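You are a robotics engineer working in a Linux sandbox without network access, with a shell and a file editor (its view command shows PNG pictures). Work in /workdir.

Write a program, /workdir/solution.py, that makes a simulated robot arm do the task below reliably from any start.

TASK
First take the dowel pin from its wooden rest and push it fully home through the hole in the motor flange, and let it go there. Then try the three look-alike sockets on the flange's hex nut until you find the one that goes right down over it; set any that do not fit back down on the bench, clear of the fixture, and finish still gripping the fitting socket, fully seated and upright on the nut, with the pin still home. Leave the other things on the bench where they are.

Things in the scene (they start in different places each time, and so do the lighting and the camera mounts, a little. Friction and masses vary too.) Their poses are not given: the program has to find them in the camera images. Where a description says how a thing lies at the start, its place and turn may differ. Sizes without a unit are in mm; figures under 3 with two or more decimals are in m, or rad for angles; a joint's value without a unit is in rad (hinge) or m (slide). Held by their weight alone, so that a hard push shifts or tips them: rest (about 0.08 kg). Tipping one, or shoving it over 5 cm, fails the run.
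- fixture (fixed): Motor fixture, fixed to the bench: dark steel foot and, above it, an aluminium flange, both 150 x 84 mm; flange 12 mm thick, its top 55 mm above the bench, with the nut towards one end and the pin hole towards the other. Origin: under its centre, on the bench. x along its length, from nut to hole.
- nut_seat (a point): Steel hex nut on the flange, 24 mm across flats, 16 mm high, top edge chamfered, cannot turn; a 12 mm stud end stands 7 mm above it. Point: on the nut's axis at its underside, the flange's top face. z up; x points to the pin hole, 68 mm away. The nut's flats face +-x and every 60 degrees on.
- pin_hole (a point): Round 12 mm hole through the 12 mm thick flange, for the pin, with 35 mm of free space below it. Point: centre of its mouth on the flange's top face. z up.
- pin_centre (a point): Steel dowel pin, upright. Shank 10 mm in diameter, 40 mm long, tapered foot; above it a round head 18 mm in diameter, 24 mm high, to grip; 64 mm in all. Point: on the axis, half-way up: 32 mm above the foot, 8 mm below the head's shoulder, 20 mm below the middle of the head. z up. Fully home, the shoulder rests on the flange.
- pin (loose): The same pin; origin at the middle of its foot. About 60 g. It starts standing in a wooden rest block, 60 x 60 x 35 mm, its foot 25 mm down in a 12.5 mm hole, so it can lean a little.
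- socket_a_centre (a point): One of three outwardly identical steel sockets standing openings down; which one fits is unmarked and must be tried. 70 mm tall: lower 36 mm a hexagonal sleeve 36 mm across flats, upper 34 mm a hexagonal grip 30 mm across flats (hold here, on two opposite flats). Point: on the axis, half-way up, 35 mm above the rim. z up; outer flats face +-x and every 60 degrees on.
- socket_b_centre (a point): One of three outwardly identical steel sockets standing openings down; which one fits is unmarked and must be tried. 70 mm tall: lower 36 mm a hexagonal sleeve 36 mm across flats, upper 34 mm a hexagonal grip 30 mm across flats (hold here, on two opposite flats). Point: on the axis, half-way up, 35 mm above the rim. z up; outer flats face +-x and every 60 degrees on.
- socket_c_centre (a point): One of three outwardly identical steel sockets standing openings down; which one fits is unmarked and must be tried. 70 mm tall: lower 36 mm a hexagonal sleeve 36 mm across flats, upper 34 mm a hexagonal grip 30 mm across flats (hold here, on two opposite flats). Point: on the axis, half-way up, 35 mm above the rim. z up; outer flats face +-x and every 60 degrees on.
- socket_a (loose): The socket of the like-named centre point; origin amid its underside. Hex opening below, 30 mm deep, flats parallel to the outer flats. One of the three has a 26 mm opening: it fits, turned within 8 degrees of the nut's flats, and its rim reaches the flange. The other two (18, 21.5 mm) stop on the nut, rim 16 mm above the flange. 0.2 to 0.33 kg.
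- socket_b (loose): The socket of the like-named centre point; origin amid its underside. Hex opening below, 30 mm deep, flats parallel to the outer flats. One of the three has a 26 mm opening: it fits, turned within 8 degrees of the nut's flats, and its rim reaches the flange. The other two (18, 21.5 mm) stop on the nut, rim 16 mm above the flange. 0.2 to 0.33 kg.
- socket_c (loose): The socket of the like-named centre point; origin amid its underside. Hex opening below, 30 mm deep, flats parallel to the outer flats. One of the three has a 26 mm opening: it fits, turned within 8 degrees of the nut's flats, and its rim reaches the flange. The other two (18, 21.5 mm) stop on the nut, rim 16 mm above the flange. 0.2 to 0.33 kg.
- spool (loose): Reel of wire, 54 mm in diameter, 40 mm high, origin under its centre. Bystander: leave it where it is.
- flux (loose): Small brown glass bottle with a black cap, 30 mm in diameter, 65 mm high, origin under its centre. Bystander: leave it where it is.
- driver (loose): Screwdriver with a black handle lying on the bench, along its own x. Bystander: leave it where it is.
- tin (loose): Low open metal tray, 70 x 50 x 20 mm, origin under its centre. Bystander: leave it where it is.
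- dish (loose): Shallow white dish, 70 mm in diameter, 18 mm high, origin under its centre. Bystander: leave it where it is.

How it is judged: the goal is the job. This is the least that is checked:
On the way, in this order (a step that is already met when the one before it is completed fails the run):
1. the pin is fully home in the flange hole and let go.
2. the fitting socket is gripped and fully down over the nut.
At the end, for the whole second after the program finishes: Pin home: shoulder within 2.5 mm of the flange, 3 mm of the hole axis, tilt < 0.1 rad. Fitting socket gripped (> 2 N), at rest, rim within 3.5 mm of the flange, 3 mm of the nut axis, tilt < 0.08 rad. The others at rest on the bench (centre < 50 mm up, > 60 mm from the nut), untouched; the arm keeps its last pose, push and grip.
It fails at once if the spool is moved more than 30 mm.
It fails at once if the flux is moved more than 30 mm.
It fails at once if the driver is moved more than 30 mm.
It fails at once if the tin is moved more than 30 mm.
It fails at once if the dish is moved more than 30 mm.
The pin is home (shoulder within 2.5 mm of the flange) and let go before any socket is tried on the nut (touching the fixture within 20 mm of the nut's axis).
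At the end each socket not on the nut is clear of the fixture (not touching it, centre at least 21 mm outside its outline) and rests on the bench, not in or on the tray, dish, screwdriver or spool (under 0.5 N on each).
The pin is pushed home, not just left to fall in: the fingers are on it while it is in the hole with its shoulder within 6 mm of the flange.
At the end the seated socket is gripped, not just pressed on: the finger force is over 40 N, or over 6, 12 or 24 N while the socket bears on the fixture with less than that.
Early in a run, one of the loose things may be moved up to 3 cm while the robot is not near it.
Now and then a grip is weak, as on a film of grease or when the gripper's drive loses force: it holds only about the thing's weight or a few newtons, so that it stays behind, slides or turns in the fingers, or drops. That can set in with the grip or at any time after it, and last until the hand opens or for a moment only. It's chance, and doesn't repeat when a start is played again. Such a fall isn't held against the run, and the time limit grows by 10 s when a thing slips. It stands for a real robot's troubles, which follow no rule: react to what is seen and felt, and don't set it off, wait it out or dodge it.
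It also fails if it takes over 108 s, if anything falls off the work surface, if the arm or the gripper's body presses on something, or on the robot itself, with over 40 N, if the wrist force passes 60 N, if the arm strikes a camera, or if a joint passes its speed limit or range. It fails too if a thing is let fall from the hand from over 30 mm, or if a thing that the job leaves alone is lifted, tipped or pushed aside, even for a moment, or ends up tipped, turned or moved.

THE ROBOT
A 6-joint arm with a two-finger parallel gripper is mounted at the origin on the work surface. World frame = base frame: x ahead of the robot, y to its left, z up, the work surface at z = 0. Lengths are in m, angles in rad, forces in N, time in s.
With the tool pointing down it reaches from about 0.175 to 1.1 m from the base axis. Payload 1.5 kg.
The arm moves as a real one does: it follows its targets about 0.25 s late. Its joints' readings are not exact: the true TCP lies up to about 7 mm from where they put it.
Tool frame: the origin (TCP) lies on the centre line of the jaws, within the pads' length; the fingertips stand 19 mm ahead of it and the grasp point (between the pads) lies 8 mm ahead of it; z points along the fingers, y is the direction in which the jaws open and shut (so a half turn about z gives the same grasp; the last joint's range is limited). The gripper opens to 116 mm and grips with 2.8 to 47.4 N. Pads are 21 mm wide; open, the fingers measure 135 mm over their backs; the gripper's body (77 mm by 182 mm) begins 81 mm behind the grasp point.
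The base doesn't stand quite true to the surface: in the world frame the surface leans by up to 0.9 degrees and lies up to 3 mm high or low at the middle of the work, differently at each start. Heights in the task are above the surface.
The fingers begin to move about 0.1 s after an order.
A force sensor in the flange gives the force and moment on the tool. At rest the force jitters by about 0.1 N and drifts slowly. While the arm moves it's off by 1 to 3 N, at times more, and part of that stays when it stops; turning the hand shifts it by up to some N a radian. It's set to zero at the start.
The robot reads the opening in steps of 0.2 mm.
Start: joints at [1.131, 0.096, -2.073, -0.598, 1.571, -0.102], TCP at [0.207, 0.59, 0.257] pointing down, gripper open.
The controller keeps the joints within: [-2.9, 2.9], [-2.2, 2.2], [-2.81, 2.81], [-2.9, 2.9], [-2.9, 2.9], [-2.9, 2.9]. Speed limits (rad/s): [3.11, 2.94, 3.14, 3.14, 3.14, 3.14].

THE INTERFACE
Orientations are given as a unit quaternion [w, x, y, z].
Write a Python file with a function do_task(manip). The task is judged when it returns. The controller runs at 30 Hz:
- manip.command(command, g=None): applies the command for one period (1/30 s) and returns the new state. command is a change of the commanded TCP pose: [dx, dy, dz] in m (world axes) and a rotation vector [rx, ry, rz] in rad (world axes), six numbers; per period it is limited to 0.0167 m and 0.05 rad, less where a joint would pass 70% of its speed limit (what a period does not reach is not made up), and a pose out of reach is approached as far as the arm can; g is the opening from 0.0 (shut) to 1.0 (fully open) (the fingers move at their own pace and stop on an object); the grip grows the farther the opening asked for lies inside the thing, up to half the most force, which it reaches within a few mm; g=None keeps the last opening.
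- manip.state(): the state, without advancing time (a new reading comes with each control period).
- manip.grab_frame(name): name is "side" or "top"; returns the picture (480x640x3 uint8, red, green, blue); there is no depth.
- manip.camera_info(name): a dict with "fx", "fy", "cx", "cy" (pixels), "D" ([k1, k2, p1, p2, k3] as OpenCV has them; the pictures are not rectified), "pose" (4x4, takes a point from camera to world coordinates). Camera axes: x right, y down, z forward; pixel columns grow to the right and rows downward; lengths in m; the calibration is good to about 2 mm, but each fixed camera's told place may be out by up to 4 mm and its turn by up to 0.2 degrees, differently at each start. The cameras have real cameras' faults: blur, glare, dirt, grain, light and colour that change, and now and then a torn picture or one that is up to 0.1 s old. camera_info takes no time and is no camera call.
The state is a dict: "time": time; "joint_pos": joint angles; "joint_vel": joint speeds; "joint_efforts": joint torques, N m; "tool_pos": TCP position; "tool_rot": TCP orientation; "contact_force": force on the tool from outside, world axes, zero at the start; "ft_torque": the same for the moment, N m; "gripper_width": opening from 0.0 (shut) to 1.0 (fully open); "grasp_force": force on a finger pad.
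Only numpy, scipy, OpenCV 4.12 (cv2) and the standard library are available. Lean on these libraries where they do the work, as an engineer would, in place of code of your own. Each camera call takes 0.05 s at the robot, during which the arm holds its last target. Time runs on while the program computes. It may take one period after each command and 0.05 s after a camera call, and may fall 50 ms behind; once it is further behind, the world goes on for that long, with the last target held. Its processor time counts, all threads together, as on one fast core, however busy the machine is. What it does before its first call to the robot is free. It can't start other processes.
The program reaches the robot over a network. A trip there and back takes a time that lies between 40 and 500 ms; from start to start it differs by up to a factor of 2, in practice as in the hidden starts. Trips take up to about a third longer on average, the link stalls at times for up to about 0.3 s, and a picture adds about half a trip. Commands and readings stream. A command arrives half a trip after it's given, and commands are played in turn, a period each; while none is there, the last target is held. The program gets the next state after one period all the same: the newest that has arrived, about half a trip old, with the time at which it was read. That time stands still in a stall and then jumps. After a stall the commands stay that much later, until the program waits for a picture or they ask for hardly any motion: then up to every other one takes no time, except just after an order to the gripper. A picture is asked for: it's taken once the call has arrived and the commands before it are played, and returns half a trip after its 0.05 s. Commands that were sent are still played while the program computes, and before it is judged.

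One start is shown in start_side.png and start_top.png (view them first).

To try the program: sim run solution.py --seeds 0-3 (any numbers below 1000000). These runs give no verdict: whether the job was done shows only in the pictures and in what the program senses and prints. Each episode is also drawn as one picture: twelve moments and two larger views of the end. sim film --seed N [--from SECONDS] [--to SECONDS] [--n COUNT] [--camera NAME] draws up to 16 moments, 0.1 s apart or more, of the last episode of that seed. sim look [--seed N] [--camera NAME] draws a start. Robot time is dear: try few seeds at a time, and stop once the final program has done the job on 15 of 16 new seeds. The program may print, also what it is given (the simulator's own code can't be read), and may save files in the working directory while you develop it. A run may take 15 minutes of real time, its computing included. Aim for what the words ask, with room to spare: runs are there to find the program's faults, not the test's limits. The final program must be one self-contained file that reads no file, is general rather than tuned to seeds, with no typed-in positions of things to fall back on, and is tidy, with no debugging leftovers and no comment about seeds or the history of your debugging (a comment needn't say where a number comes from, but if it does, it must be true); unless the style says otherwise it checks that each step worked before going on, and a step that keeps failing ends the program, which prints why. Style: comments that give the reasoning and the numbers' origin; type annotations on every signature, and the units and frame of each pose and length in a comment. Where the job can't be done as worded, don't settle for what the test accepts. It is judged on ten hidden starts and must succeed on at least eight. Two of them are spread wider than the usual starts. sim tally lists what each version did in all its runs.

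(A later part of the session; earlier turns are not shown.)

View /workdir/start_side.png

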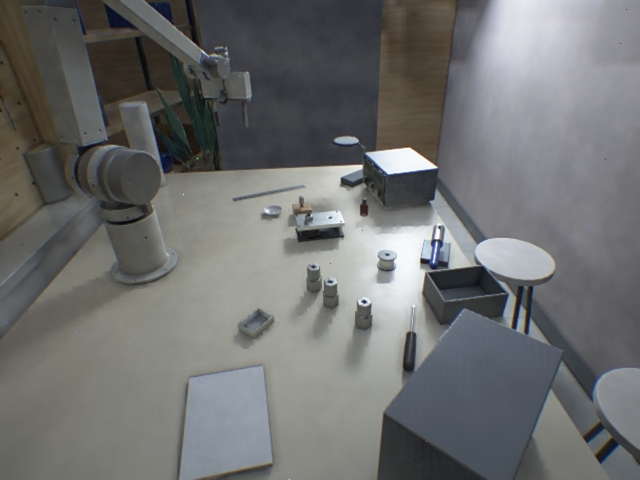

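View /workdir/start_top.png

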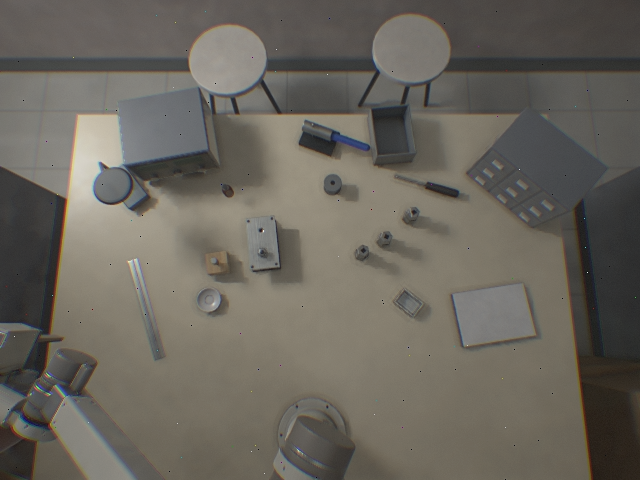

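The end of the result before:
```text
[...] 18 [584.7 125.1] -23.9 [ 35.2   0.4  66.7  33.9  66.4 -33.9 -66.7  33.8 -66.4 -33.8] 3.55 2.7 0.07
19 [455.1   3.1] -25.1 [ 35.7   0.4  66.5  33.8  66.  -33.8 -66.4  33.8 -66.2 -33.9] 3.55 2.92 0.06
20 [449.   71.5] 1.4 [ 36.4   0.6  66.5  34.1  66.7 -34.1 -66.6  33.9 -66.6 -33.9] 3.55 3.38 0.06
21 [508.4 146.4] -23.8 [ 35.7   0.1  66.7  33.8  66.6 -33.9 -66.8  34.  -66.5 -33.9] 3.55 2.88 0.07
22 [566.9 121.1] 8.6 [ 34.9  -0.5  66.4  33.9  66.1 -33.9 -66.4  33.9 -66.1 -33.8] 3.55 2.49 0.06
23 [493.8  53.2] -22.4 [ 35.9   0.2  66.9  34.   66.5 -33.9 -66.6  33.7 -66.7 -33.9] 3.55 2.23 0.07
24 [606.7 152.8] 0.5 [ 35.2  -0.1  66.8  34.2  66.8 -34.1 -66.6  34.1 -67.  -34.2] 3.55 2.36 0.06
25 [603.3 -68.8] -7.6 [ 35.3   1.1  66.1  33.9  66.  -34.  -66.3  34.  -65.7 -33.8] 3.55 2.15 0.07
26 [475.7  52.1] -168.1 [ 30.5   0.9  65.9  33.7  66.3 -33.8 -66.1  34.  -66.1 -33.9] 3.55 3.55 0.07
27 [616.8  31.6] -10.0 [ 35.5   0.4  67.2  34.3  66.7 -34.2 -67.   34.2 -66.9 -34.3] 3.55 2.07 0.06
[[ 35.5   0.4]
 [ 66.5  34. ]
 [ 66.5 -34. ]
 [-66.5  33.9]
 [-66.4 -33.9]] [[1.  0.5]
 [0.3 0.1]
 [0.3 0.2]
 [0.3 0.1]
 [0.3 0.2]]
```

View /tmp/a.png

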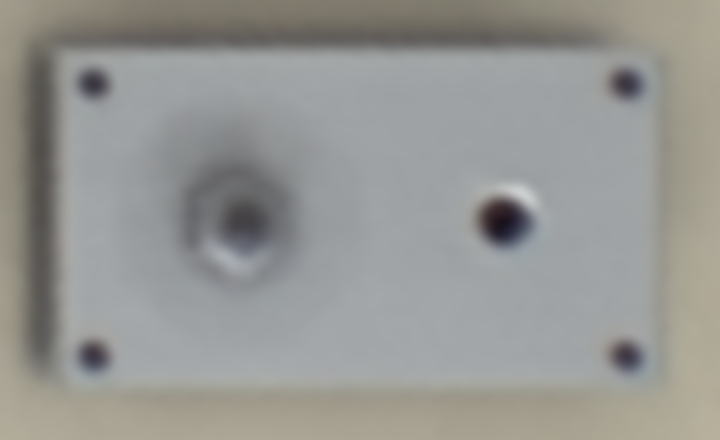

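```bash
cd /workdir/dev; cat vis0.py > probe1.py; cat >> probe1.py <<'E'
import pickle
from scipy.spatial.transform import Rotation as Ro
def Rt(yaw): return Ro.from_euler('z',yaw)*Ro.from_euler('x',np.pi)
def do_task(m):
    cam=Camera(m.camera_info('top')); im=clean([m.grab_frame('top') for _ in range(2)])
    c,yaw,*_=fixture(cam,im); nut=c+rot(yaw)@[-.032,0]
    s=m.state(); P=s['tool_pos'].copy(); q=s['tool_rot']; R=Ro.from_quat([*q[1:],q[0]]); G=1.
    log=[]; tag=['']
    def step(d=(0,0,0),r=(0,0,0),g=None):
        nonlocal P,R,s,G
        if g is not None: G=g
        s=m.command([*d,*r],G); P=P+d; R=Ro.from_rotvec(r)*R; log.append(dict(s,P=P.copy(),R=R.as_quat(),G=G,tag=tag[0]))
    def move(p,y,T):
        n=int(T*30); u=np.linspace(0,1,n+1); u=np.diff(u*u*(3-2*u)); d=np.array(p)-P; r=(Rt(y)*R.inv()).as_rotvec()
        for k in u: step(d*k,r*k)
    def wait(T):
        for _ in range(int(T*30)): step()
    def F(n=8): return np.mean([l['contact_force'] for l in log[-n:]],0)
    try:
        G=.052/.116
        tag[0]='move'; move([*nut,.13],yaw+np.pi/2,2.2); tag[0]='w'; wait(1.2)
        tag[0]='down'; move([*nut,.09],yaw+np.pi/2,.7); wait(.7); f0=F()
        tag[0]='touch'
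        while s['contact_force'][2]-f0[2]<4 and P[2]>.055: step((0,0,-.008/30))
        tag[0]='hold'; wait(1.)
        tag[0]='up'; move([*nut,s['tool_pos'][2]+.004],yaw+np.pi/2,.4); wait(.8); f0=F()
        tag[0]='close'
        while np.linalg.norm(s['contact_force']-f0)<5 and G>.018/.116 and s['grasp_force']<5: step(g=G-.02/.116/30)
        tag[0]='held'; wait(1.)
        tag[0]='open'; step(g=.056/.116); wait(.8)
        tag[0]='turn'; move(P,yaw+np.pi/6,1.0); wait(.8); f0=F()
        tag[0]='close2'
        while np.linalg.norm(s['contact_force']-f0)<5 and G>.018/.116 and s['grasp_force']<5: step(g=G-.04/.116/30)
        tag[0]='held2'; wait(.8)
        tag[0]='full'; step(g=0.); wait(1.)
        tag[0]='open'; step(g=.056/.116); wait(.8)
    finally:
        pickle.dump(log,open('/workdir/data/probe1.pkl','wb'))
    print(nut,yaw)
E
cd ..; sim run dev/probe1.py --seeds 3; python3 -c "import matplotlib" ; python3 - <<'E'
import pickle,numpy as np
from scipy.spatial.transform import Rotation as Ro
np.set_printoptions(precision=2,suppress=True,linewidth=220)
L=pickle.load(open('data/probe1.pkl','rb'))
for i,l in enumerate(L):
    if i%(6 if l['tag'] in('move','w','down','touch','turn','up') else 3)==0:
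        q=l['tool_rot']; e=(Ro.from_quat([*q[1:],q[0]])*Ro.from_quat(l['R']).inv()).as_rotvec()
        print(f"{l['time']:.2f} {l['tag']:6} z{l['P'][2]*1e3:.1f}",(l['tool_pos']-l['P'])*1e3,np.degrees(e).round(1),l['contact_force'].round(1),l['ft_torque'],f"G{l['G']*116:.1f} w{l['gripper_width']*116:.1f} gf{l['grasp_force']:.1f}")
E
```

```text
seed 3: stopped at 8.75 s: the force at the wrist passed 60 N (8.75 s)
  peaks (forces smoothed over 0.04 s; joint_speed as a share of its limit): {'wrist_N': 60.18, 'joint_speed': 0.38}
seed 3 drawn, picture: /workdir/pics/film_29_3.png
1 run
0.48 move   z256.6 [-0.19  0.39  0.09] [-0.  0. -0.] [ 0.1 -0.   0.1] [-0.  0.  0.] G52.0 w116.1 gf0.0
0.68 move   z252.7 [-8.85 17.86  3.97] [-0.   0.  -0.8] [0. 0. 0.] [0.01 0.01 0.  ] G52.0 w116.1 gf0.0
0.88 move   z243.9 [-26.8   56.52  15.18] [ 0.2 -0.1 -2. ] [-0.4  0.8 -0.4] [0.04 0.02 0.  ] G52.0 w96.5 gf0.0
1.07 move   z231.2 [-45.37  94.69  23.57] [ 0.2 -0.1 -3.7] [-0.3  0.9 -0.7] [0.01 0.02 0.01] G52.0 w72.6 gf0.0
1.28 move   z215.9 [-57.65 120.35  28.64] [ 0.1 -0.1 -4.8] [-0.   0.5 -0.4] [0.03 0.02 0.01] G52.0 w52.6 gf0.0
1.48 move   z199.1 [-66.14 140.11  33.34] [ 0.1 -0.1 -5.6] [ 0.4  0.4 -1. ] [0.03 0.01 0.  ] G52.0 w52.1 gf0.0
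1.68 move   z181.9 [-69.75 149.74  35.49] [ 0.1 -0.1 -6. ] [1.1 0.7 0.5] [0.01 0.01 0.  ] G52.0 w52.1 gf0.0
1.88 move   z165.4 [-68.72 149.38  35.22] [ 0.1 -0.1 -6. ] [-0.8 -0.5 -2. ] [-0.01  0.01  0.  ] G52.0 w52.1 gf0.0
2.08 move   z150.9 [-63.17 139.08  33.75] [ 0.2 -0.3 -5.6] [-1.6  0.8  0.3] [-0.    0.02 -0.  ] G52.0 w52.1 gf0.0
2.27 move   z139.4 [-54.13 121.58  31.88] [ 0.2 -0.5 -5. ] [ 0.7  0.9 -0.6] [-0.01  0.   -0.  ] G52.0 w52.1 gf0.0
2.48 move   z132.1 [-43.62  89.45  21.56] [ 0.  -0.1 -3.8] [-0.6 -0.2 -0.4] [-0.02  0.02  0.01] G52.0 w52.1 gf0.0
2.67 w      z130.0 [-26.39  47.98  10.94] [-0.   0.2 -2.1] [-0.2  0.6 -1.5] [-0.03 -0.    0.01] G52.0 w52.1 gf0.0
2.88 w      z130.0 [-11.3   15.78   4.04] [ 0.   0.2 -0.9] [-0.5 -0.7 -0.7] [-0.03 -0.01  0.01] G52.0 w52.1 gf0.0
3.08 w      z130.0 [-3.78  4.29  1.83] [ 0.1  0.  -0.2] [-1.5 -0.1 -0. ] [-0.01  0.01  0.01] G52.0 w52.1 gf0.0
3.28 w      z130.0 [-0.88  1.79  1.18] [ 0.1 -0.   0. ] [-0.8  0.2 -0.3] [0.01 0.02 0.01] G52.0 w52.1 gf0.0
3.48 w      z130.0 [-0.2   0.98  0.88] [0.1 0.  0. ] [-0.7  0.3 -0.5] [0.01 0.01 0.01] G52.0 w52.1 gf0.0
3.67 w      z130.0 [0.06 0.61 0.82] [0.1 0.  0. ] [-1.   0.2 -0.4] [0.01 0.02 0.02] G52.0 w52.1 gf0.0
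3.88 down   z129.7 [0.15 0.45 1.06] [ 0.1 -0.   0. ] [-1.   0.4 -0.4] [ 0.    0.01 -0.01] G52.0 w52.1 gf0.0
4.08 down   z119.6 [ 0.18  0.41 11.16] [ 0.1 -0.   0. ] [-1.3  0.5 -0.4] [0.01 0.03 0.01] G52.0 w52.1 gf0.0
4.28 down   z103.0 [ 1.08  0.33 26.36] [ 0.1 -0.1  0. ] [-0.6  0.3  0.1] [0.01 0.02 0.01] G52.0 w52.1 gf0.0
4.47 down   z91.0 [ 3.48  0.12 30.06] [ 0.1 -0.3  0. ] [-0.8  0.5  0.4] [0.02 0.02 0.01] G52.0 w52.1 gf0.0
4.68 down   z90.0 [ 2.61  0.19 14.36] [ 0.1 -0.1  0. ] [-0.5  0.2 -0.1] [0.02 0.02 0.01] G52.0 w52.1 gf0.0
4.88 down   z90.0 [0.25 0.41 3.7 ] [0.1 0.1 0. ] [-0.9  0.5 -0.1] [0.01 0.01 0.01] G52.0 w52.1 gf0.0
5.08 down   z90.0 [0.56 0.38 1.95] [ 0.1 -0.   0. ] [-0.7 -0.  -0.2] [0.   0.03 0.01] G52.0 w52.1 gf0.0
5.28 touch  z89.7 [0.43 0.39 1.62] [ 0.1 -0.   0. ] [-0.5  0.3 -0.6] [0.01 0.01 0.01] G52.0 w52.1 gf0.0
5.48 touch  z88.1 [0.29 0.4  2.86] [ 0.1 -0.   0. ] [-0.6  0.1 -0.1] [0.01 0.01 0.01] G52.0 w52.1 gf0.0
5.67 touch  z86.5 [0.28 0.41 3.79] [ 0.1 -0.   0. ] [-0.2  0.1 -0. ] [0.   0.02 0.01] G52.0 w52.1 gf0.0
5.88 touch  z84.9 [0.18 0.41 3.82] [ 0.1 -0.   0. ] [-0.6  0.7 -0.2] [0.01 0.02 0.01] G52.0 w52.1 gf0.0
6.08 touch  z83.3 [0.17 0.42 3.93] [0.1 0.  0. ] [-0.5  0.2  0.1] [ 0.01  0.01 -0.  ] G52.0 w52.1 gf0.0
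6.28 touch  z81.7 [0.18 0.41 3.89] [0.1 0.  0. ] [-0.5  0.4  0.1] [0.01 0.02 0.  ] G52.0 w52.1 gf0.0
6.48 touch  z80.1 [0.19 0.41 3.91] [ 0.1 -0.   0. ] [-0.8  0.4  0.3] [0.01 0.01 0.01] G52.0 w52.1 gf0.0
6.68 touch  z78.5 [0.19 0.41 3.91] [ 0.1 -0.   0. ] [-0.9  0.7  0.3] [0.01 0.02 0.  ] G52.0 w52.1 gf0.0
6.88 touch  z76.9 [0.19 0.42 3.91] [ 0.1 -0.   0. ] [-0.8  0.3 -0. ] [0.01 0.02 0.  ] G52.0 w52.1 gf0.0
7.08 touch  z75.3 [0.19 0.41 3.91] [ 0.1 -0.   0. ] [-0.8  0.2  0.1] [0.01 0.02 0.01] G52.0 w52.1 gf0.0
7.28 touch  z73.7 [0.19 0.41 3.91] [ 0.1 -0.   0. ] [-0.6 -0.1  0.1] [0.01 0.01 0.  ] G52.0 w52.1 gf0.0
7.47 touch  z72.1 [0.19 0.41 4.04] [ 0.1 -0.   0. ] [-0.8  0.4 -0.1] [0.01 0.02 0.01] G52.0 w52.1 gf0.0
7.67 touch  z70.5 [0.18 0.42 4.18] [ 0.1 -0.   0. ] [-0.7  0.2  0.1] [0.01 0.02 0.  ] G52.0 w52.1 gf0.0
7.88 touch  z68.9 [0.21 0.41 4.3 ] [ 0.1 -0.   0. ] [-0.7  0.1  0.3] [0.01 0.02 0.01] G52.0 w52.1 gf0.0
8.08 touch  z67.3 [0.18 0.41 4.3 ] [ 0.1 -0.   0. ] [-0.6  0.1 -0.1] [0.01 0.03 0.01] G52.0 w52.1 gf0.0
8.28 touch  z65.7 [0.19 0.41 4.37] [ 0.1 -0.   0. ] [-1.   0.4 -0.1] [0.01 0.02 0.  ] G52.0 w52.1 gf0.0
8.47 touch  z64.1 [0.18 0.41 4.37] [ 0.1 -0.   0. ] [-0.8  0.   0. ] [0.   0.03 0.01] G52.0 w52.1 gf0.0
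8.58 hold   z63.9 [0.28 0.41 4.29] [ 0.1 -0.1  0. ] [-17.8   0.9  24. ] [0.26 2.92 0.07] G52.0 w51.9 gf12.2
Traceback (most recent call last):
  File "<string>", line 1, in <module>
    import matplotlib
ModuleNotFoundError: No module named 'matplotlib'
```

```bash
cd /workdir; cat > dev/show.py <<'E'
import pickle,numpy as np,sys
from scipy.spatial.transform import Rotation as Ro
np.set_printoptions(precision=2,suppress=True,linewidth=220)
L=pickle.load(open(sys.argv[1],'rb')); t0,t1,k=float(sys.argv[2]),float(sys.argv[3]),int(sys.argv[4])
for i,l in enumerate(L):
    if i%k==0 and t0<=l['time']<=t1:
        print(f"{l['time']:.2f} {l['tag']:6}",l['P']*1e3,(l['tool_pos']-l['P'])*1e3,l['contact_force'].round(1),l['ft_torque'],f"G{l['G']*116:.1f} w{l['gripper_width']*116:.1f} gf{l['grasp_force']:.1f}")
E
python3 dev/show.py data/probe1.pkl 8.3 9 1; sim film --seed 3 --from 8 --to 8.8 --n 4 --camera side
```

View /workdir/pics/film_29_3.png

```text
8.32 touch  [489.23  19.79  65.47] [0.19 0.41 4.31] [-0.9 -0.1 -0.1] [0.   0.02 0.01] G52.0 w52.1 gf0.0
8.35 touch  [489.23  19.79  65.2 ] [0.19 0.41 4.31] [-0.5  0.1 -0.2] [0.01 0.01 0.01] G52.0 w52.1 gf0.0
8.38 touch  [489.23  19.79  64.93] [0.19 0.41 4.31] [-0.9 -0.   0.2] [0.01 0.02 0.01] G52.0 w52.1 gf0.0
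8.42 touch  [489.23  19.79  64.67] [0.19 0.41 4.31] [-0.8 -0.  -0.3] [-0.    0.01  0.01] G52.0 w52.1 gf0.0
8.43 touch  [489.23  19.79  64.4 ] [0.19 0.41 4.44] [-0.6  0.   0. ] [0.   0.01 0.02] G52.0 w52.1 gf0.0
8.47 touch  [489.23  19.79  64.13] [0.18 0.41 4.37] [-0.8  0.   0. ] [0.   0.03 0.01] G52.0 w52.1 gf0.0
8.51 touch  [489.23  19.79  63.87] [0.22 0.41 4.42] [-6.  -0.   7.6] [0.1  0.92 0.05] G52.0 w52.1 gf4.1
8.54 hold   [489.23  19.79  63.87] [0.27 0.41 4.33] [-17.2   0.6  22.1] [0.23 2.86 0.08] G52.0 w51.9 gf11.3
8.58 hold   [489.23  19.79  63.87] [0.28 0.41 4.29] [-17.8   0.9  24. ] [0.26 2.92 0.07] G52.0 w51.9 gf12.2
8.62 hold   [489.23  19.79  63.87] [0.29 0.41 4.26] [-19.8   1.2  26.6] [0.3  3.21 0.07] G52.0 w51.9 gf13.6
8.64 hold   [489.23  19.79  63.87] [0.31 0.41 4.22] [-23.    1.2  31.2] [0.34 3.74 0.11] G52.0 w51.9 gf15.8
picture: /workdir/pics/part_0_3.png
```

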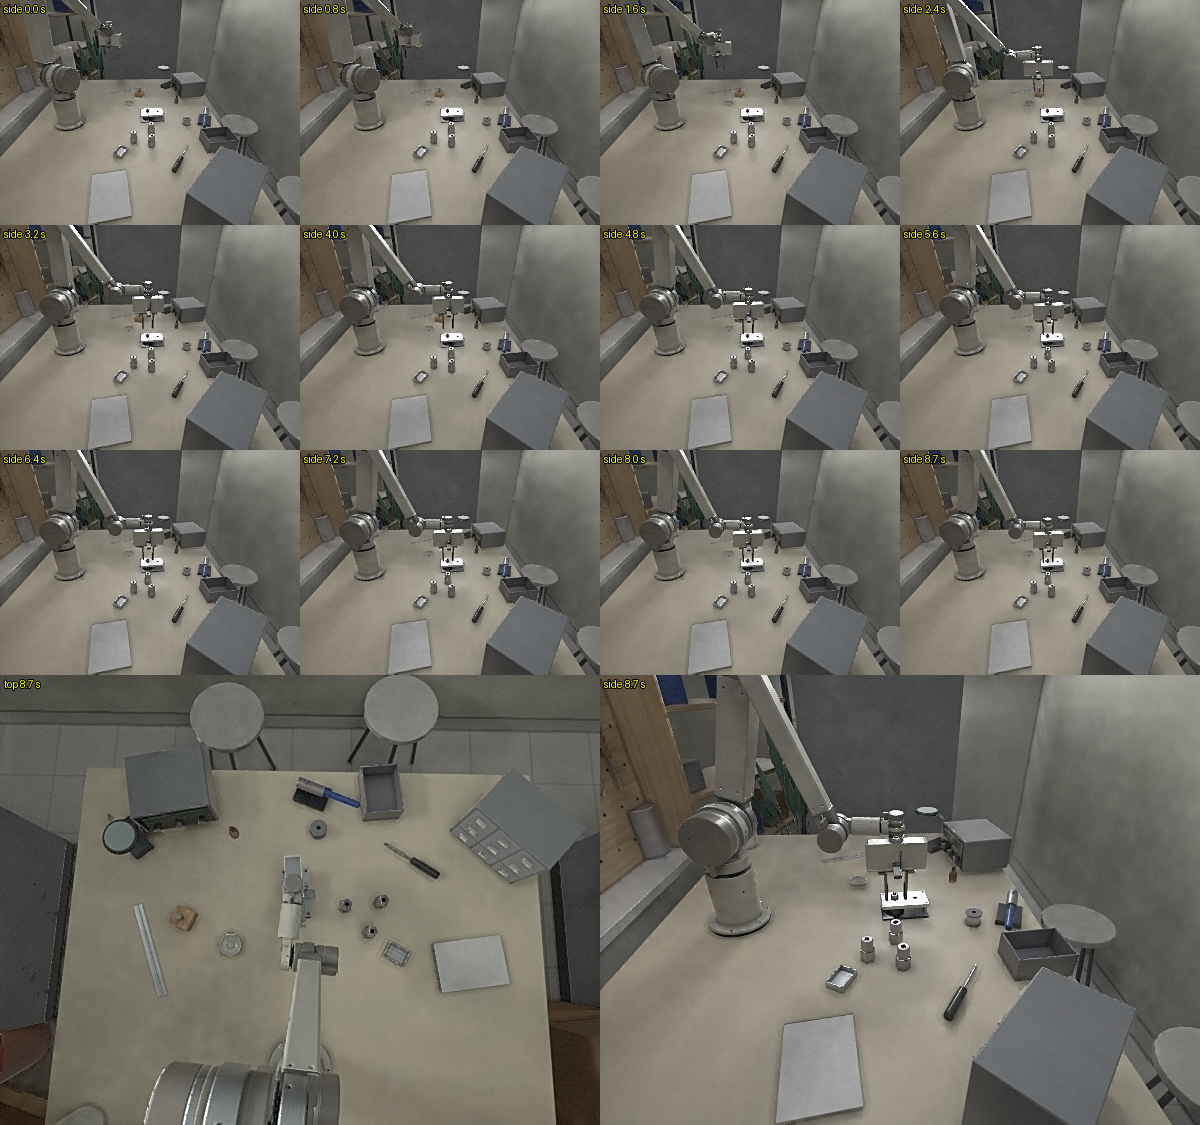

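```bash
cd /workdir; python3 - <<'E'
import pickle,numpy as np
from scipy import optimize,signal
L=pickle.load(open('data/probe1.pkl','rb'))
t=np.array([l['time'] for l in L]);P=np.array([l['P'] for l in L]);X=np.array([l['tool_pos'] for l in L])
n=int(5.2*30); tc=np.median(t-np.arange(len(t))/30)+np.arange(len(t))/30
tt=np.arange(0,9,.002)
def sim(p,ax):
    d,a,b=p[:3]
    u=np.interp(tt-d,tc,P[:,ax]-P[0,ax])
    for T in (a,b):
        k=np.exp(-.002/abs(T)); u=signal.lfilter([1-k],[1,-k],u)
    return np.interp(t,tt,u)+P[0,ax]
r=optimize.least_squares(lambda p:(sim(p,1)-X[:,1])[:n]*1e3,[.15,.1,.05]); print(r.x,np.std(r.fun))
for i in range(0,n,4): print(round(t[i],2),[round((X[i,a]-sim(r.x,a)[i])*1e3,1) for a in range(3)])
print(np.diff(X[-60:-6,2]).round(5)*1e3)
print(np.std([l['contact_force'] for l in L[-90:-10]],0),np.std([l['ft_torque'] for l in L[-90:-10]],0))
print([round(l['gripper_width']*116,1) for l in L[:30]])
for l in L[-8:]: print(l['joint_pos'].round(5),l['joint_efforts'].round(2))
E
```

```text
[ 2.57069144e-01  1.42664389e-01 -2.31485639e-05] 0.5699784280366619
0.48 [np.float64(-0.2), np.float64(0.4), np.float64(0.1)]
0.62 [np.float64(-0.2), np.float64(0.4), np.float64(0.1)]
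0.75 [np.float64(-0.2), np.float64(0.4), np.float64(0.1)]
0.88 [np.float64(0.0), np.float64(2.4), np.float64(3.1)]
1.02 [np.float64(0.9), np.float64(2.2), np.float64(3.7)]
1.15 [np.float64(1.3), np.float64(-0.2), np.float64(1.6)]
1.28 [np.float64(2.1), np.float64(-0.3), np.float64(1.8)]
1.41 [np.float64(3.0), np.float64(-0.3), np.float64(2.1)]
1.55 [np.float64(3.9), np.float64(-0.4), np.float64(2.1)]
1.68 [np.float64(4.7), np.float64(-0.5), np.float64(2.1)]
1.82 [np.float64(5.3), np.float64(-0.4), np.float64(2.0)]
1.95 [np.float64(5.6), np.float64(-0.3), np.float64(1.8)]
2.08 [np.float64(5.8), np.float64(-0.0), np.float64(2.8)]
2.22 [np.float64(6.1), np.float64(0.4), np.float64(4.8)]
2.34 [np.float64(5.5), np.float64(0.5), np.float64(4.9)]
2.48 [np.float64(0.8), np.float64(-0.1), np.float64(1.6)]
2.61 [np.float64(-2.5), np.float64(-0.0), np.float64(0.0)]
2.75 [np.float64(-2.9), np.float64(0.2), np.float64(0.5)]
2.88 [np.float64(-3.6), np.float64(0.2), np.float64(0.6)]
3.02 [np.float64(-2.7), np.float64(0.3), np.float64(0.8)]
3.14 [np.float64(-1.1), np.float64(0.6), np.float64(1.1)]
3.28 [np.float64(-0.4), np.float64(0.9), np.float64(1.0)]
3.42 [np.float64(-0.2), np.float64(0.8), np.float64(0.9)]
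3.54 [np.float64(-0.0), np.float64(0.7), np.float64(0.8)]
3.68 [np.float64(0.1), np.float64(0.5), np.float64(0.8)]
3.82 [np.float64(0.1), np.float64(0.5), np.float64(0.8)]
3.94 [np.float64(0.2), np.float64(0.4), np.float64(0.8)]
4.08 [np.float64(0.2), np.float64(0.4), np.float64(0.8)]
4.22 [np.float64(0.6), np.float64(0.4), np.float64(0.9)]
4.34 [np.float64(1.8), np.float64(0.3), np.float64(1.6)]
4.47 [np.float64(3.5), np.float64(0.1), np.float64(2.4)]
4.62 [np.float64(4.0), np.float64(0.1), np.float64(2.3)]
4.74 [np.float64(1.5), np.float64(0.3), np.float64(0.7)]
4.88 [np.float64(0.2), np.float64(0.4), np.float64(0.2)]
5.02 [np.float64(0.5), np.float64(0.4), np.float64(0.8)]
5.15 [np.float64(0.6), np.float64(0.4), np.float64(1.2)]
5.28 [np.float64(0.4), np.float64(0.4), np.float64(1.1)]
5.42 [np.float64(0.3), np.float64(0.4), np.float64(1.0)]
5.55 [np.float64(0.3), np.float64(0.4), np.float64(0.9)]
[-0.27 -0.27 -0.27 -0.2  -0.27 -0.33 -0.2  -0.33 -0.27 -0.26 -0.2  -0.33
 -0.2  -0.27 -0.33 -0.27 -0.26 -0.27 -0.2  -0.07  0.   -0.8  -0.2  -0.2
 -0.4  -0.19 -0.3  -0.16 -0.26 -0.15 -0.21 -0.28 -0.24 -0.25 -0.19 -0.33
 -0.2  -0.27 -0.33 -0.27 -0.27 -0.27 -0.27 -0.26 -0.2  -0.33 -0.26 -0.2
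 -0.33 -0.27 -0.27 -0.27 -0.13]
[0.17877101 0.21956302 0.19407536] [0.00659288 0.00548638 0.00689841]
[116.1, 116.1, 116.1, 116.1, 116.1, 116.1, 116.1, 115.5, 112.5, 108.9, 104.9, 100.7, 96.5, 92.1, 87.8, 84.5, 79.2, 74.8, 72.6, 66.1, 61.7, 58.3, 55.1, 53.4, 52.6, 52.2, 52.2, 52.1, 52.1, 52.1]
[-0.09034  0.25772 -2.47438 -1.16118  1.57235 -1.74254] [-10.12  -5.49   2.15  -4.17   0.64  -0.47]
[-0.09033  0.25814 -2.47438 -1.1616   1.57235 -1.74254] [-10.12  -5.49   2.14  -4.17   0.62  -0.49]
[-0.09033  0.25918 -2.4744  -1.16266  1.57236 -1.74255] [-10.11  -5.54   2.12  -4.17   0.62  -0.46]
[-0.09033  0.25997 -2.47441 -1.16363  1.57236 -1.74257] [-10.14  -5.39   2.11  -4.03   0.64  -0.47]
[-0.09032  0.26048 -2.47468 -1.16517  1.57234 -1.74259] [-10.14  -1.7    3.19  -3.65   0.63  -0.48]
[-0.09031  0.26089 -2.4752  -1.16725  1.57235 -1.74259] [-10.13   2.31   4.29  -3.27   0.64  -0.47]
[-0.09031  0.2612  -2.47557 -1.1687   1.57235 -1.7426 ] [-10.13   3.91   4.46  -3.12   0.62  -0.48]
[-0.09031  0.26144 -2.47579 -1.16967  1.57235 -1.74261] [-10.13   4.96   4.61  -3.03   0.64  -0.47]
```

```bash
cd /workdir/dev; python3 - <<'E'
s=open('probe1.py').read()
a=s.index("        tag[0]='down'"); b=s.index("    finally")
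s=s[:a]+'''        tag[0]='down'; move([*nut,.074],yaw+np.pi/2,.9); wait(.9); f0=F(); off=s['tool_pos'][2]-P[2]
        tag[0]='touch'
        while s['contact_force'][2]-f0[2]<3 and P[2]>.055:
            step((0,0,-np.clip(P[2]+off-s['tool_pos'][2]+.002,0,.006/30)))
        tag[0]='up'; step((0,0,s['tool_pos'][2]-off+.005-P[2])); wait(.9)
        for k,(a,v) in enumerate(((90,.02),(30,.03),(-30,.05),(90,.03))):
            if k: tag[0]='turn'; move(P,yaw+np.radians(a),1.1*(1+(k==3))); wait(.7)
            f0=F(); tag[0]='close'
            while np.linalg.norm(s['contact_force']-f0)<3 and G>.020/.116 and s['grasp_force']<3: step(g=G-v/.116/30)
            tag[0]='held'; wait(.6 if k==0 else 0)
            tag[0]='open'; step(g=.056/.116); wait(.5)
'''+s[b:]
s=s.replace("wait(1.2)","wait(.2)").replace('probe1.pkl','probe2.pkl')
open('probe2.py','w').write(s)
E
cd ..; sim run dev/probe2.py --seeds 3; python3 - <<'E'
import pickle,numpy as np
np.set_printoptions(precision=2,suppress=True,linewidth=220)
L=pickle.load(open('data/probe2.pkl','rb'))
for i,l in enumerate(L):
    if l['time']>4 and (np.linalg.norm(l['contact_force'])>2.2 or l['grasp_force']>0 or i%8==0):
        print(f"{l['time']:.2f} {l['tag']:6}",l['P']*1e3,(l['tool_pos']-l['P'])*1e3,l['contact_force'].round(1),l['ft_torque'],f"G{l['G']*116:.1f} w{l['gripper_width']*116:.1f} gf{l['grasp_force']:.1f}")
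E
```

```text
seed 3: stopped at 8.78 s: the force at the wrist passed 60 N (8.78 s)
  peaks (forces smoothed over 0.04 s; joint_speed as a share of its limit): {'wrist_N': 60.38, 'joint_speed': 0.38}
seed 3 drawn, picture: /workdir/pics/film_30_3.png
1 run
4.22 down   [489.23  19.79  74.  ] [0.45 0.37 2.23] [-0.5  0.3 -0. ] [-0.    0.03  0.  ] G52.0 w52.1 gf0.0
4.47 down   [489.23  19.79  74.  ] [0.43 0.38 1.38] [-0.9  0.4  0.1] [0.02 0.02 0.01] G52.0 w52.1 gf0.0
4.74 touch  [489.23  19.79  73.4 ] [0.25 0.39 1.54] [-0.9  0.3  0.3] [0.   0.02 0.  ] G52.0 w52.1 gf0.0
5.02 touch  [489.23  19.79  71.8 ] [0.25 0.39 2.84] [-1.1  0.3  0.1] [0.01 0.03 0.  ] G52.0 w52.1 gf0.0
5.28 touch  [489.23  19.79  70.42] [0.17 0.4  2.83] [-0.7  0.4 -0.5] [0.01 0.01 0.01] G52.0 w52.1 gf0.0
5.55 touch  [489.23  19.79  69.02] [0.19 0.4  2.85] [-0.5  0.1 -0.2] [0.02 0.01 0.01] G52.0 w52.1 gf0.0
5.80 touch  [489.23  19.79  67.6 ] [0.18 0.4  2.94] [-0.4  0.3 -0.1] [0.   0.02 0.01] G52.0 w52.1 gf0.0
6.08 touch  [489.23  19.79  66.25] [0.19 0.4  2.88] [-0.6  0.2  0.1] [ 0.01  0.01 -0.  ] G52.0 w52.1 gf0.0
6.22 touch  [489.23  19.79  65.58] [0.19 0.4  2.81] [-0.9  0.3  0.2] [-0.    0.01  0.  ] G52.0 w52.1 gf0.0
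6.24 touch  [489.23  19.79  65.38] [0.22 0.4  2.92] [-5.1  0.4  6.4] [0.07 0.76 0.05] G52.0 w52.1 gf3.1
6.28 up     [489.23  19.79  72.27] [ 0.25  0.4  -4.04] [-11.4   0.8  15. ] [0.17 1.92 0.05] G52.0 w51.9 gf7.6
6.32 up     [489.23  19.79  72.27] [ 0.25  0.4  -4.06] [-11.8   0.8  16. ] [0.19 1.93 0.06] G52.0 w51.9 gf8.0
6.35 up     [489.23  19.79  72.27] [ 0.25  0.4  -4.08] [-13.1   1.1  17.9] [0.22 2.14 0.06] G52.0 w51.9 gf9.1
6.38 up     [489.23  19.79  72.27] [ 0.27  0.4  -4.11] [-15.8   0.9  22. ] [0.25 2.62 0.08] G52.0 w51.9 gf11.1
6.42 up     [489.23  19.79  72.27] [ 0.29  0.4  -4.14] [-18.7   1.2  25.6] [0.29 3.11 0.08] G52.0 w51.9 gf13.0
6.45 up     [489.23  19.79  72.27] [ 0.3   0.4  -4.17] [-20.9   1.2  29.1] [0.32 3.44 0.08] G52.0 w51.9 gf14.6
6.48 up     [489.23  19.79  72.27] [ 0.29  0.4  -4.17] [-18.5   1.2  27.2] [0.3  2.98 0.08] G52.0 w51.9 gf13.6
6.52 up     [489.23  19.79  72.27] [ 0.29  0.4  -4.17] [-18.6   1.   27.3] [0.3  2.98 0.08] G52.0 w51.9 gf13.6
6.55 up     [489.23  19.79  72.27] [ 0.28  0.4  -4.14] [-16.4   1.1  22.8] [0.28 2.69 0.08] G52.0 w51.9 gf11.6
6.58 up     [489.23  19.79  72.27] [ 0.24  0.4  -4.06] [-6.7  1.   6.8] [0.15 1.12 0.07] G52.0 w51.9 gf3.4
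6.61 up     [489.23  19.79  72.27] [ 0.17  0.4  -4.  ] [0.2 0.7 0.9] [ 0.03 -0.14  0.01] G52.0 w51.9 gf0.3
6.65 up     [489.23  19.79  72.27] [-0.16  0.43 -3.92] [-0.4  0.7  0.1] [0.01 0.01 0.01] G52.0 w52.1 gf0.0
6.88 up     [489.23  19.79  72.27] [-0.81  0.49 -1.37] [-0.8  0.3 -0.6] [0.01 0.02 0.  ] G52.0 w52.1 gf0.0
7.14 up     [489.23  19.79  72.27] [-0.75  0.49  0.02] [-1.1  0.3 -0.6] [-0.    0.02 -0.01] G52.0 w52.1 gf0.0
7.42 close  [489.23  19.79  72.27] [-0.82  0.49  0.2 ] [-0.9  0.3 -0.6] [-0.01  0.02  0.  ] G47.3 w52.1 gf0.0
7.67 close  [489.23  19.79  72.27] [-0.84  0.49  0.22] [-0.8  0.2 -0.5] [0.   0.02 0.  ] G42.0 w48.6 gf0.0
7.94 close  [489.23  19.79  72.27] [-0.85  0.49  0.23] [-1.  -0.1 -0.4] [0.01 0.03 0.01] G36.7 w43.5 gf0.0
8.22 close  [489.23  19.79  72.27] [0.14 0.4  0.77] [-0.9  0.1 -0.7] [-0.01  0.02  0.01] G31.3 w38.0 gf0.0
8.47 close  [489.23  19.79  72.27] [0.28 0.39 0.84] [-0.9 -0.  -0.6] [-0.    0.03  0.01] G26.0 w32.9 gf0.0
8.51 close  [489.23  19.79  72.27] [0.26 0.39 0.83] [-2.  -0.3  0. ] [-0.    0.35  0.  ] G25.3 w32.1 gf0.9
8.54 close  [489.23  19.79  72.27] [0.03 0.36 0.71] [-10.7  -0.6   8.5] [-0.16  2.23 -0.03] G24.7 w31.5 gf4.8
8.58 held   [489.23  19.79  72.27] [-0.3   0.35  0.5 ] [-13.1  -1.3  11.2] [-0.38  2.88 -0.04] G24.7 w30.8 gf6.4
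8.62 held   [489.23  19.79  72.27] [-0.55  0.33  0.42] [-21.1  -1.7  19.4] [-0.49  4.63 -0.06] G24.7 w30.2 gf10.2
8.64 held   [489.23  19.79  72.27] [-0.75  0.31  0.39] [-27.   -2.4  25.3] [-0.63  5.92 -0.04] G24.7 w29.6 gf13.0
8.68 held   [489.23  19.79  72.27] [-1.06  0.28  0.35] [-32.4  -2.   30.6] [-0.6   7.23 -0.06] G24.7 w28.9 gf15.9
```

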